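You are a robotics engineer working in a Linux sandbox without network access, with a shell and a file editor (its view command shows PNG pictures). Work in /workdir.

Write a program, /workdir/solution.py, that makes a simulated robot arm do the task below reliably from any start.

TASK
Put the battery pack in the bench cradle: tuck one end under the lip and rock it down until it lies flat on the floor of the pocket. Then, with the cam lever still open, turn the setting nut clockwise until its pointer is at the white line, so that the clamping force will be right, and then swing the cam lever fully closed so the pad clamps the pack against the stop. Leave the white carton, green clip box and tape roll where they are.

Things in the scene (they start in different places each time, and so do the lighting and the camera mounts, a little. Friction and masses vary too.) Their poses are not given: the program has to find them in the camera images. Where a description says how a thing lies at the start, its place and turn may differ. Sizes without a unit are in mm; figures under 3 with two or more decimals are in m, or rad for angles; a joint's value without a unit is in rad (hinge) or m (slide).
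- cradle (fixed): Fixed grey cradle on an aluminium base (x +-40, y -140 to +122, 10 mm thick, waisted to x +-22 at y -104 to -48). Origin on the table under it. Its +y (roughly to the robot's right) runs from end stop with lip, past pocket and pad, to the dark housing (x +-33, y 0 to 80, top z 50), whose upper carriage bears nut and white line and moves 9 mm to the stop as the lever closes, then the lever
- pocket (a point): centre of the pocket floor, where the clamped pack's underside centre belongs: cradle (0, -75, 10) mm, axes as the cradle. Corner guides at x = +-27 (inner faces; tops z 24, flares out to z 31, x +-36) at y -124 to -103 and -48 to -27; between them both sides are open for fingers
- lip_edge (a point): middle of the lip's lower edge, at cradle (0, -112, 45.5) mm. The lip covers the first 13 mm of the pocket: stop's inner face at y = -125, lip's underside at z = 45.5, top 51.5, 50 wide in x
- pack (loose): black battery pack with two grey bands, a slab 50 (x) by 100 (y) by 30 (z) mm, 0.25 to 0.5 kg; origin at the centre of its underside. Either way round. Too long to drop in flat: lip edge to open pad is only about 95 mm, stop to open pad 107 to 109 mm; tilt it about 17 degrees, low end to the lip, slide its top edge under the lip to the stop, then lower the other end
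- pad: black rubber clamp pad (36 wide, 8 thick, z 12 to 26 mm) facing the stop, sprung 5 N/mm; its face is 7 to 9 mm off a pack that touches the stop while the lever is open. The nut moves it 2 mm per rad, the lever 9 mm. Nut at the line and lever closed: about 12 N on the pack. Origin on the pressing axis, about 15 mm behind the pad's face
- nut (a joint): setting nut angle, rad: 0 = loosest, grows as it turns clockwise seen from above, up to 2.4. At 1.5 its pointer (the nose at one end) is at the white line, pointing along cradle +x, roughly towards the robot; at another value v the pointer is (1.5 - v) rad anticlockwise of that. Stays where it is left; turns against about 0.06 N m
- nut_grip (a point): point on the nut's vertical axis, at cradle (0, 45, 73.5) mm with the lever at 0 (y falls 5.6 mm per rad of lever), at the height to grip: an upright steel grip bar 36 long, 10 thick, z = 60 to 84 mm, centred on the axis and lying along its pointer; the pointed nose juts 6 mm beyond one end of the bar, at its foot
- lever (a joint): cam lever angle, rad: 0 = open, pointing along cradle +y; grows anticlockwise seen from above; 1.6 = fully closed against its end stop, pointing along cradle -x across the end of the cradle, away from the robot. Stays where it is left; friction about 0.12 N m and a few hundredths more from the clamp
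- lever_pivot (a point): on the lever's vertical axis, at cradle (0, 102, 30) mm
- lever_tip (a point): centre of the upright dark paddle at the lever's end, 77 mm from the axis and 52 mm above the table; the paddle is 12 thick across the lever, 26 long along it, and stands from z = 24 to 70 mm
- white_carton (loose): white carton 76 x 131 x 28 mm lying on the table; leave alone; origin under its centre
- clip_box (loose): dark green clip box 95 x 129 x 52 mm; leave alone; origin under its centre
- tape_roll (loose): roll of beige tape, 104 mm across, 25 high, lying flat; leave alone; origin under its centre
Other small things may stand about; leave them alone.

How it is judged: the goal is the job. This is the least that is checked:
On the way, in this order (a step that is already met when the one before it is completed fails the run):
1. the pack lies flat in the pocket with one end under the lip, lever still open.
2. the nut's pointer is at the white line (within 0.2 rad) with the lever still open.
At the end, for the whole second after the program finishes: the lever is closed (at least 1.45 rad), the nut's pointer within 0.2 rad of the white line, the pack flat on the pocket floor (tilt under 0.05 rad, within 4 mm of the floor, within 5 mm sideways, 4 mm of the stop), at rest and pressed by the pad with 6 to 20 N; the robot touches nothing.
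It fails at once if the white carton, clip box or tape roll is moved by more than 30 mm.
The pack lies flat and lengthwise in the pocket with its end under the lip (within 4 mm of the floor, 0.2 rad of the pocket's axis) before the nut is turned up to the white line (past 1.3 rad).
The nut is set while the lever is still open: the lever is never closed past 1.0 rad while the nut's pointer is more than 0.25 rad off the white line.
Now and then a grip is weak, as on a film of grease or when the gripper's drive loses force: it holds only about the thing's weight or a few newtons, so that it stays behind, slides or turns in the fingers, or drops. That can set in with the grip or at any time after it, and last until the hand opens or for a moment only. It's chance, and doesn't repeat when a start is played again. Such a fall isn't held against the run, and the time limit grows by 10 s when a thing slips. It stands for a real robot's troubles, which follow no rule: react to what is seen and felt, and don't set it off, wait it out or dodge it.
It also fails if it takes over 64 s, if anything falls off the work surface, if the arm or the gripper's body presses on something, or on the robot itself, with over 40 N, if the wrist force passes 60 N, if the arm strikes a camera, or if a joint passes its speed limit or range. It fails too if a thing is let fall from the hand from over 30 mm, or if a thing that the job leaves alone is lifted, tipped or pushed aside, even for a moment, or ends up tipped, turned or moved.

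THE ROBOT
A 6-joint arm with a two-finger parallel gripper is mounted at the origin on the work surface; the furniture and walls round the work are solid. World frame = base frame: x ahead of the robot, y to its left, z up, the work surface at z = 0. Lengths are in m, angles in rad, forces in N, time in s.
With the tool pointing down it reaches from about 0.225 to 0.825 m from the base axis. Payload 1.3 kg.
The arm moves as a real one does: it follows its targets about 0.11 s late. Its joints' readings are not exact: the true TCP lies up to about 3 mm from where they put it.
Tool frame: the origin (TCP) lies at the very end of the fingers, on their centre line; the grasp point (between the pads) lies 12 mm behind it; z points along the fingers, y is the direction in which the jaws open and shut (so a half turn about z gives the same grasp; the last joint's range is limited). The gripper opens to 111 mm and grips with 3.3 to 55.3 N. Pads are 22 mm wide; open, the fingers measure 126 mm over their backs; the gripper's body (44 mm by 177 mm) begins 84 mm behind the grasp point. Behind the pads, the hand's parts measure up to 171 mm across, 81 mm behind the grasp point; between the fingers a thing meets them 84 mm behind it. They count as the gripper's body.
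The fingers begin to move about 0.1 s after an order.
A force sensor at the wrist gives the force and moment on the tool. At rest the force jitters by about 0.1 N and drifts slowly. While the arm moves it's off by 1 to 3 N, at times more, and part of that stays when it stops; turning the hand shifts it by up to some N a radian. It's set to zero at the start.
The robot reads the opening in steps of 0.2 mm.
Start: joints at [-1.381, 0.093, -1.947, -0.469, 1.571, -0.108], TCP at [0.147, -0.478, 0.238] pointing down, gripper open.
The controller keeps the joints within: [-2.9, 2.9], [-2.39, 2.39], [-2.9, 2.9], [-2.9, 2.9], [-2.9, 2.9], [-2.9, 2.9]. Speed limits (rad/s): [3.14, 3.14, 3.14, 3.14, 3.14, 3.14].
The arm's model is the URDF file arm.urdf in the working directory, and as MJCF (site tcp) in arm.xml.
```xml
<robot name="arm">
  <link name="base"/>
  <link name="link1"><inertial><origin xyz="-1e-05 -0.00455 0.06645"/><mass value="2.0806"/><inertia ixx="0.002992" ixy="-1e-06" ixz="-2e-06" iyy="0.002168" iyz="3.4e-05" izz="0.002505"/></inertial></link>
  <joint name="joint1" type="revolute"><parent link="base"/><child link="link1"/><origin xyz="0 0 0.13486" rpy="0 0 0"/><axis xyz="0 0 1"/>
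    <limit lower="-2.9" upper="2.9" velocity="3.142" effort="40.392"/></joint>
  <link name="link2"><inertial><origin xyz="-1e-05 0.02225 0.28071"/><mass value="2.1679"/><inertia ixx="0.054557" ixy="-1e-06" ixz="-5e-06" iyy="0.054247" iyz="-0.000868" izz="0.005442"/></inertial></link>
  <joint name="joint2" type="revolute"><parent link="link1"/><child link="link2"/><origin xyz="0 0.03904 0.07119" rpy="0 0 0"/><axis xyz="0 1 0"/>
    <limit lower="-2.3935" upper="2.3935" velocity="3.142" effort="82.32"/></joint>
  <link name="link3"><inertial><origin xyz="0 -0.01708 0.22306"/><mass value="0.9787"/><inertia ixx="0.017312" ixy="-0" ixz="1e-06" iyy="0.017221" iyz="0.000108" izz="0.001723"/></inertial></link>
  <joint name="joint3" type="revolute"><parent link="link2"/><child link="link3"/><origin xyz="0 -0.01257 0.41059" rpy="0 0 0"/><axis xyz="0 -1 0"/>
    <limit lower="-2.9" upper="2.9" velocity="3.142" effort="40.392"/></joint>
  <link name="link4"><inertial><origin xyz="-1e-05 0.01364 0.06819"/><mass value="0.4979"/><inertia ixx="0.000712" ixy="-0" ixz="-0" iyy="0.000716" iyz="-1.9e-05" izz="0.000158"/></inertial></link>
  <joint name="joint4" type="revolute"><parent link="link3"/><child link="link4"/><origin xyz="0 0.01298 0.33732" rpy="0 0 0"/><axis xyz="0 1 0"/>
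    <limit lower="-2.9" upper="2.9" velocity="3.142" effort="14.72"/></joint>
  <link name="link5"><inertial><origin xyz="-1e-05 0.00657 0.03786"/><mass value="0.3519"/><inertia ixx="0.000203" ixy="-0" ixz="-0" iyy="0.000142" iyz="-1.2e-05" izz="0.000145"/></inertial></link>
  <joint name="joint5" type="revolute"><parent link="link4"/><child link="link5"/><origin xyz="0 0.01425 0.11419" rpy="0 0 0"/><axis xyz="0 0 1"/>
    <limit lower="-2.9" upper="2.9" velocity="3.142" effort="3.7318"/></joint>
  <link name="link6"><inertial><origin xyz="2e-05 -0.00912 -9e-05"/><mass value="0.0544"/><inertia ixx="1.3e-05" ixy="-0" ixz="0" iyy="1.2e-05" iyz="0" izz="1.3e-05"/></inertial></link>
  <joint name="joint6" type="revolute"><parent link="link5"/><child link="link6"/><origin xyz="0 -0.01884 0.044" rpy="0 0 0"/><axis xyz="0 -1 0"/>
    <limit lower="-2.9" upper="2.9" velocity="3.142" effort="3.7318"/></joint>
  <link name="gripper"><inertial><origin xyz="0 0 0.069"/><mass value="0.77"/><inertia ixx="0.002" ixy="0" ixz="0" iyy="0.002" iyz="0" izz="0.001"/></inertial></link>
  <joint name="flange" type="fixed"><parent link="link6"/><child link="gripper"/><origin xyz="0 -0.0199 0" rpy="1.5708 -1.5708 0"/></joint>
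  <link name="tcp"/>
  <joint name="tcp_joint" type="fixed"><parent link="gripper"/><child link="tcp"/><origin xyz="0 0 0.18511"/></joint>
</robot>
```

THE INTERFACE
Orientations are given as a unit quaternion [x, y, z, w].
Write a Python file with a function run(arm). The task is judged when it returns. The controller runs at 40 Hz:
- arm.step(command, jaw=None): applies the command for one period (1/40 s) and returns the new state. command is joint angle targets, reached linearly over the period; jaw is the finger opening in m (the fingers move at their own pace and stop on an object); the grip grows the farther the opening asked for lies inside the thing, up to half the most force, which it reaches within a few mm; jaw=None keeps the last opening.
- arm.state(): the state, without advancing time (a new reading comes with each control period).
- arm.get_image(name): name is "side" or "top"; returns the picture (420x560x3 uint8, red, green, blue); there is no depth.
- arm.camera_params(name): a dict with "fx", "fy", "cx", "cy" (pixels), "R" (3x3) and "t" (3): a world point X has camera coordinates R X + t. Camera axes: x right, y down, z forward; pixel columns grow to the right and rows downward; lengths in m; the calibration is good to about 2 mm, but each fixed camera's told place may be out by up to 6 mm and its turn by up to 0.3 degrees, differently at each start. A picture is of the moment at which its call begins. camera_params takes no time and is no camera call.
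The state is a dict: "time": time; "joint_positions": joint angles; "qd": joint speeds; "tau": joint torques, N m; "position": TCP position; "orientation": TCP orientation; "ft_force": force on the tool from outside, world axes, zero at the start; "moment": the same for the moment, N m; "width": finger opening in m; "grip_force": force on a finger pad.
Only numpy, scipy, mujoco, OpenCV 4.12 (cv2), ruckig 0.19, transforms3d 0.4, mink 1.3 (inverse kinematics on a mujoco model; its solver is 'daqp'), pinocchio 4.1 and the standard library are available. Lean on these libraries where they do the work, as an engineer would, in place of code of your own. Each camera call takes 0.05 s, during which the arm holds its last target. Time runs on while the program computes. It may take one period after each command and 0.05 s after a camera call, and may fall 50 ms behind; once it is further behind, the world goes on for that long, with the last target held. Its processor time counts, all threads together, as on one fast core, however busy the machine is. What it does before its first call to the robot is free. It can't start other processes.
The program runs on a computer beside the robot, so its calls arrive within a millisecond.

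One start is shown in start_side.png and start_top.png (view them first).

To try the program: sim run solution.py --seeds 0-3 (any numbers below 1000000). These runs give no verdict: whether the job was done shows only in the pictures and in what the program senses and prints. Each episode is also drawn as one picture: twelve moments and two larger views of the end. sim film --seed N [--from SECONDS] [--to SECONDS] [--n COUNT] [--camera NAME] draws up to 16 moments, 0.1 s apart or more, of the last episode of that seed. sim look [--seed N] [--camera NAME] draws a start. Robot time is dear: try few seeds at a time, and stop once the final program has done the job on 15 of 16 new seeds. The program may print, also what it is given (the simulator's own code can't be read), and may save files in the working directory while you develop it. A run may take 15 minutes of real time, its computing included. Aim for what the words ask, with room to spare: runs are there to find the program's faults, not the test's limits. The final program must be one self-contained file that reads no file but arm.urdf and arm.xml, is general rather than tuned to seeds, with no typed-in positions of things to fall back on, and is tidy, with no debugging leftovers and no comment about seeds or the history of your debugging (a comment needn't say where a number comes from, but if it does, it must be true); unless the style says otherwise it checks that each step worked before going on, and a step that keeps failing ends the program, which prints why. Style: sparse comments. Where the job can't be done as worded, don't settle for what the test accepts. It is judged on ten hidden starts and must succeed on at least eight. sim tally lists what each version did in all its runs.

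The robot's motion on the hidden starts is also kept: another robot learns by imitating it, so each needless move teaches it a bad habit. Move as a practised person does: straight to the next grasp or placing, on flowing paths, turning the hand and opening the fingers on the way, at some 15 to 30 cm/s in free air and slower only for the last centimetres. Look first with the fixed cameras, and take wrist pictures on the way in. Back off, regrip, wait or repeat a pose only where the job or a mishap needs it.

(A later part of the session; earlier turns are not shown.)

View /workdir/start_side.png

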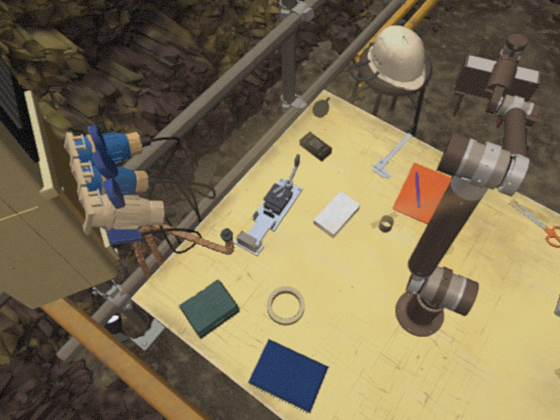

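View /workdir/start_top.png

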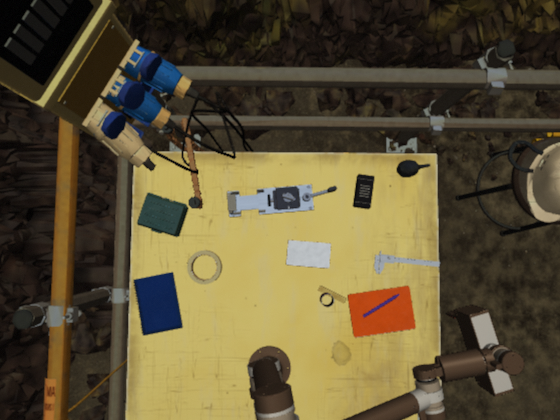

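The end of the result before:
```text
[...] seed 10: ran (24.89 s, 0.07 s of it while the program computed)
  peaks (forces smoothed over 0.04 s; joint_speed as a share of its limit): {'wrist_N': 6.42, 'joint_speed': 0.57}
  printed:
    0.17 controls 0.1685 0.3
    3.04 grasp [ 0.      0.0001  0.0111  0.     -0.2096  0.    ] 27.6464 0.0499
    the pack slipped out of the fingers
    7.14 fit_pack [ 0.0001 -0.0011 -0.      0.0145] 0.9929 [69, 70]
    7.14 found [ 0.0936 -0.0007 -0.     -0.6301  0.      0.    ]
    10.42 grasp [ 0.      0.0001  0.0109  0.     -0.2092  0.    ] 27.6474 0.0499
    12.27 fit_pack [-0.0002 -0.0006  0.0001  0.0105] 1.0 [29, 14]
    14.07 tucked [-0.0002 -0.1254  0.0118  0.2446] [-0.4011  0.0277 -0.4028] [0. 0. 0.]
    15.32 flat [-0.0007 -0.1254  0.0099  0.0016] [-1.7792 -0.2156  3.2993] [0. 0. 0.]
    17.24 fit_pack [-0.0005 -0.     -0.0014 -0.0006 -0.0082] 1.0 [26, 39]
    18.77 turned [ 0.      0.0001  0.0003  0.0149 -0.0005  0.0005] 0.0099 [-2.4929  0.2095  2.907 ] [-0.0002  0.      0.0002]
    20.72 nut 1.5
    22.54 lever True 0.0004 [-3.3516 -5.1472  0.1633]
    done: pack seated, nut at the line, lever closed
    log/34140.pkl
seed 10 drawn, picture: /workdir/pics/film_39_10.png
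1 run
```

```bash
cd /workdir; python -c "
import pickle,numpy as np
np.set_printoptions(linewidth=200,suppress=True,precision=2)
for f in('log/28648.pkl','b.pkl'):
  L=pickle.load(open(f,'rb'))
  for q,j,s in L['steps']:
    if 3.1<s['time']<4.4: print(round(s['time'],3),j,round(s['width']*1e3,1),round(s['grip_force'],1),s['ft_force'],round(s['position'][2]*1e3,1))
"; sim tally | tail -30
```

```text
3.117 0.043000000000000003 65.8 0.0 [ 0.41 -3.27 -0.36] 11.5
3.142 0.043000000000000003 63.5 0.0 [ 0.44 -3.38 -0.23] 11.4
3.167 0.043000000000000003 60.6 0.0 [ 0.47 -3.35 -0.19] 11.3
3.192 0.043000000000000003 57.2 0.0 [ 0.48 -3.49 -0.18] 11.2
3.217 0.043000000000000003 53.5 0.0 [ 0.72 -3.29 -0.19] 11.1
3.242 0.043000000000000003 49.9 8.5 [-1.48 -5.25 -0.93] 10.9
3.267 0.043000000000000003 49.9 27.6 [ 0.06 -3.13 -0.72] 10.9
3.392 0.043000000000000003 49.9 27.6 [ 0.09 -3.32  0.6 ] 10.9
3.417 0.043000000000000003 49.9 20.7 [-0.12 -3.45  0.21] 10.9
3.442 0.043000000000000003 49.9 12.4 [-0.03 -3.42  0.18] 10.9
3.467 0.043000000000000003 49.9 10.4 [ 0.13 -3.38 -0.02] 10.9
3.492 0.043000000000000003 49.9 9.8 [ 0.16 -3.4  -0.1 ] 10.9
3.517 0.043000000000000003 49.9 9.6 [ 0.23 -3.28 -0.07] 10.9
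3.542 0.043000000000000003 49.9 9.6 [ 0.35 -3.39 -0.06] 10.9
3.567 0.043000000000000003 49.9 9.5 [ 1.16 -3.97 -0.24] 10.9
3.592 0.043000000000000003 49.9 9.5 [ 2.18 -4.34 -0.85] 10.9
3.617 0.043000000000000003 49.9 9.5 [ 1.61 -3.7  -1.82] 11.2
3.642 0.043000000000000003 50.0 9.5 [ 0.5  -2.92 -2.59] 11.7
3.667 0.043000000000000003 50.0 9.5 [ 0.32 -2.94 -3.2 ] 13.2
3.692 0.043000000000000003 49.9 9.5 [ 1.39 -2.61 -2.56] 15.8
3.717 0.043000000000000003 49.9 9.5 [ 1.98 -2.86 -2.06] 19.3
3.742 0.043000000000000003 49.9 9.5 [ 1.84 -3.34 -1.83] 23.3
3.767 0.043000000000000003 49.6 9.5 [ 1.6  -3.87 -1.69] 27.5
3.792 0.043000000000000003 47.4 0.0 [ 2.17 -3.33 -1.39] 32.2
3.817 0.043000000000000003 45.6 0.0 [ 0.09 -4.09 -1.87] 37.3
3.842 0.067 44.5 0.0 [ 0.64 -2.65 -1.67] 43.0
3.867 0.067 43.9 0.0 [-1.36 -3.05  0.83] 48.6
3.892 0.067 43.6 0.0 [ 1.44 -2.73  5.38] 52.1
3.917 0.067 43.3 0.0 [ 4.82 -5.55  3.79] 51.0
3.942 0.067 44.5 0.0 [ 0.86 -2.66  1.05] 46.7
3.967 0.067 46.8 0.0 [ 0.56 -0.96 -2.45] 41.9
3.992 0.067 49.7 0.0 [-1.41 -4.38 -4.21] 38.9
4.017 0.067 53.1 0.0 [ 0.57 -1.13 -2.8 ] 38.8
4.042 0.067 56.8 0.0 [ 0.17 -5.02 -0.28] 40.0
4.067 0.067 60.6 0.0 [ 2.24 -3.12  2.02] 41.8
4.092 0.067 63.2 0.0 [ 2.27 -3.44  1.05] 42.3
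4.117 0.067 64.7 0.0 [ 0.03 -4.04 -1.01] 41.7
4.142 0.067 65.6 0.0 [-0.37 -2.16 -2.61] 41.9
4.167 0.067 66.2 0.0 [-0.19 -3.56 -2.45] 43.2
4.192 0.067 66.6 0.0 [ 0.11 -2.67 -1.75] 46.2
4.217 0.067 66.7 0.0 [ 0.88 -3.15 -1.02] 50.2
4.242 0.067 66.9 0.0 [ 1.75 -3.17 -0.87] 55.0
4.267 0.067 66.9 0.0 [ 0.85 -2.59 -0.63] 60.2
4.292 0.067 67.0 0.0 [ 0.17 -3.75 -0.22] 65.7
4.317 0.067 67.0 0.0 [ 0.56 -3.05 -0.14] 71.4
4.342 0.067 67.0 0.0 [ 0.77 -3.69  0.42] 77.2
4.367 0.067 67.0 0.0 [ 1.94 -3.24 -0.14] 83.2
4.392 0.067 67.0 0.0 [ 0.86 -3.7  -0.06] 89.4
3.108 0.038 67.0 0.0 [ 0.44 -3.19 -0.29] 11.6
3.133 0.038 65.8 0.0 [ 0.35 -3.25 -0.26] 11.5
3.158 0.038 63.5 0.0 [ 0.57 -3.53 -0.12] 11.4
3.183 0.038 60.6 0.0 [ 0.5  -3.37 -0.11] 11.3
3.208 0.038 57.2 0.0 [ 0.53 -3.42 -0.15] 11.2
3.233 0.038 53.5 0.0 [ 0.65 -3.34 -0.13] 11.1
3.258 0.038 49.9 8.5 [-2.05 -5.04 -0.75] 10.9
3.283 0.038 49.9 27.6 [ 0.06 -3.11 -0.72] 10.9
3.408 0.038 49.9 27.6 [-0.06 -3.13  0.51] 10.9
3.433 0.038 49.9 27.6 [-0.12 -3.34  0.44] 10.9
3.458 0.038 49.9 24.0 [-0.17 -3.32  0.4 ] 10.9
3.483 0.038 49.9 22.8 [ 0.   -3.29  0.31] 10.9
3.508 0.038 49.9 22.4 [ 0.16 -3.24  0.14] 10.9
3.533 0.038 49.9 22.3 [ 0.1  -3.23  0.16] 10.9
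3.558 0.038 49.9 22.3 [ 0.19 -3.32  0.13] 10.9
3.583 0.038 49.9 22.2 [ 0.94 -3.94 -0.27] 10.9
3.608 0.038 49.9 22.2 [ 2.37 -4.37 -0.94] 10.9
3.633 0.038 49.9 22.2 [ 1.84 -3.71 -2.51] 11.1
3.658 0.038 49.9 22.2 [ 0.43 -2.66 -3.6 ] 11.4
3.683 0.038 49.9 22.2 [ 0.09 -2.67 -3.94] 12.6
3.708 0.038 49.9 22.2 [ 0.94 -2.63 -4.04] 15.0
3.733 0.038 49.9 22.2 [ 1.44 -2.74 -3.44] 18.5
3.758 0.038 49.7 22.2 [ 1.25 -3.38 -2.56] 22.5
3.783 0.038 49.4 22.2 [ 1.47 -3.36 -2.63] 26.8
3.808 0.038 46.2 0.0 [ 0.63 -2.29 -0.98] 31.6
3.833 0.038 42.8 0.0 [ 0.49 -4.16 -2.04] 36.9
3.858 0.038 40.9 0.0 [ 1.39 -2.8  -1.47] 42.8
3.883 0.038 39.6 0.0 [ 0.64 -3.22 -1.09] 48.9
3.908 0.038 39.0 0.0 [ 0.49 -2.76  0.18] 54.7
3.933 0.038 38.6 0.0 [ 0.4  -4.33  2.27] 59.3
3.958 0.038 38.4 0.0 [ 1.26 -3.59  1.68] 62.4
3.983 0.038 38.2 0.0 [ 1.52 -3.18  1.01] 64.1
4.008 0.038 38.1 0.0 [ 1.03 -3.35 -0.3 ] 64.9
4.033 0.038 38.1 0.0 [ 1.01 -3.24 -0.51] 65.5
4.058 0.038 38.1 0.0 [ 0.34 -3.18 -0.84] 66.4
4.083 0.038 38.1 0.0 [ 0.85 -2.92 -1.25] 67.9
4.108 0.038 37.9 0.0 [-0.13 -3.11 -1.28] 70.1
4.133 0.038 37.9 0.0 [ 0.12 -2.48 -1.48] 72.8
4.158 0.038 37.9 0.0 [ 0.18 -3.35 -1.38] 76.0
4.183 0.038 37.9 0.0 [ 0.93 -3.19 -0.71] 79.6
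4.208 0.038 37.9 0.0 [ 1.06 -3.5  -0.25] 83.4
4.233 0.038 37.9 0.0 [ 1.   -3.2  -0.06] 87.4
4.258 0.038 37.9 0.0 [ 1.06 -2.48 -0.25] 91.4
4.283 0.038 37.9 0.0 [ 0.53 -3.08 -0.24] 95.6
4.308 0.038 37.9 0.0 [ 0.05 -3.21  0.04] 99.8
4.333 0.038 37.9 0.0 [ 0.92 -2.94  0.38] 104.2
4.358 0.038 37.9 0.0 [ 1.18 -3.08  0.09] 108.5
4.383 0.038 37.9 0.0 [ 1.16 -3.43  0.28] 112.8
versions 1-4: 22 runs
version 5, dev.py: 6 runs, on seeds 6-11; peak wrist force 10 N, highest fall 0 mm, largest shift of a thing to be left alone 0 mm
version 6, f_a.py: 1 runs, on seeds 6; peak wrist force 6 N, highest fall 0 mm, largest shift of a thing to be left alone 0 mm
version 7, f_b.py: 1 runs, on seeds 5; peak wrist force 11 N, highest fall 0 mm, largest shift of a thing to be left alone 0 mm
version 8, f_c.py: 1 runs, on seeds 7; peak wrist force 30 N, highest fall 12 mm, largest shift of a thing to be left alone 0 mm
version 9, f_d.py: 1 runs, on seeds 8; peak wrist force 10 N, highest fall 0 mm, largest shift of a thing to be left alone 0 mm
version 10, f_c.py: 1 runs, on seeds 7; peak wrist force 19 N, highest fall 18 mm, largest shift of a thing to be left alone 0 mm
version 11, f_e.py: 1 runs, on seeds 6; peak wrist force 12 N, highest fall 2 mm, largest shift of a thing to be left alone 0 mm
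version 12, f_f.py: 1 runs, on seeds 5; peak wrist force 42 N, highest fall 67 mm, largest shift of a thing to be left alone 0 mm
version 13, f_g.py: 1 runs, on seeds 10; peak wrist force 5 N, highest fall 20 mm, largest shift of a thing to be left alone 13 mm
version 14, f_c.py: 1 runs, on seeds 7; peak wrist force 10 N, highest fall 16 mm, largest shift of a thing to be left alone 0 mm
version 15, f_f.py: 1 runs, on seeds 5; peak wrist force 7 N, highest fall 0 mm, largest shift of a thing to be left alone 0 mm
version 16, f_g.py: 1 runs, on seeds 10; peak wrist force 6 N, highest fall 16 mm, largest shift of a thing to be left alone 0 mm
The program as it stands hasn't run.
```

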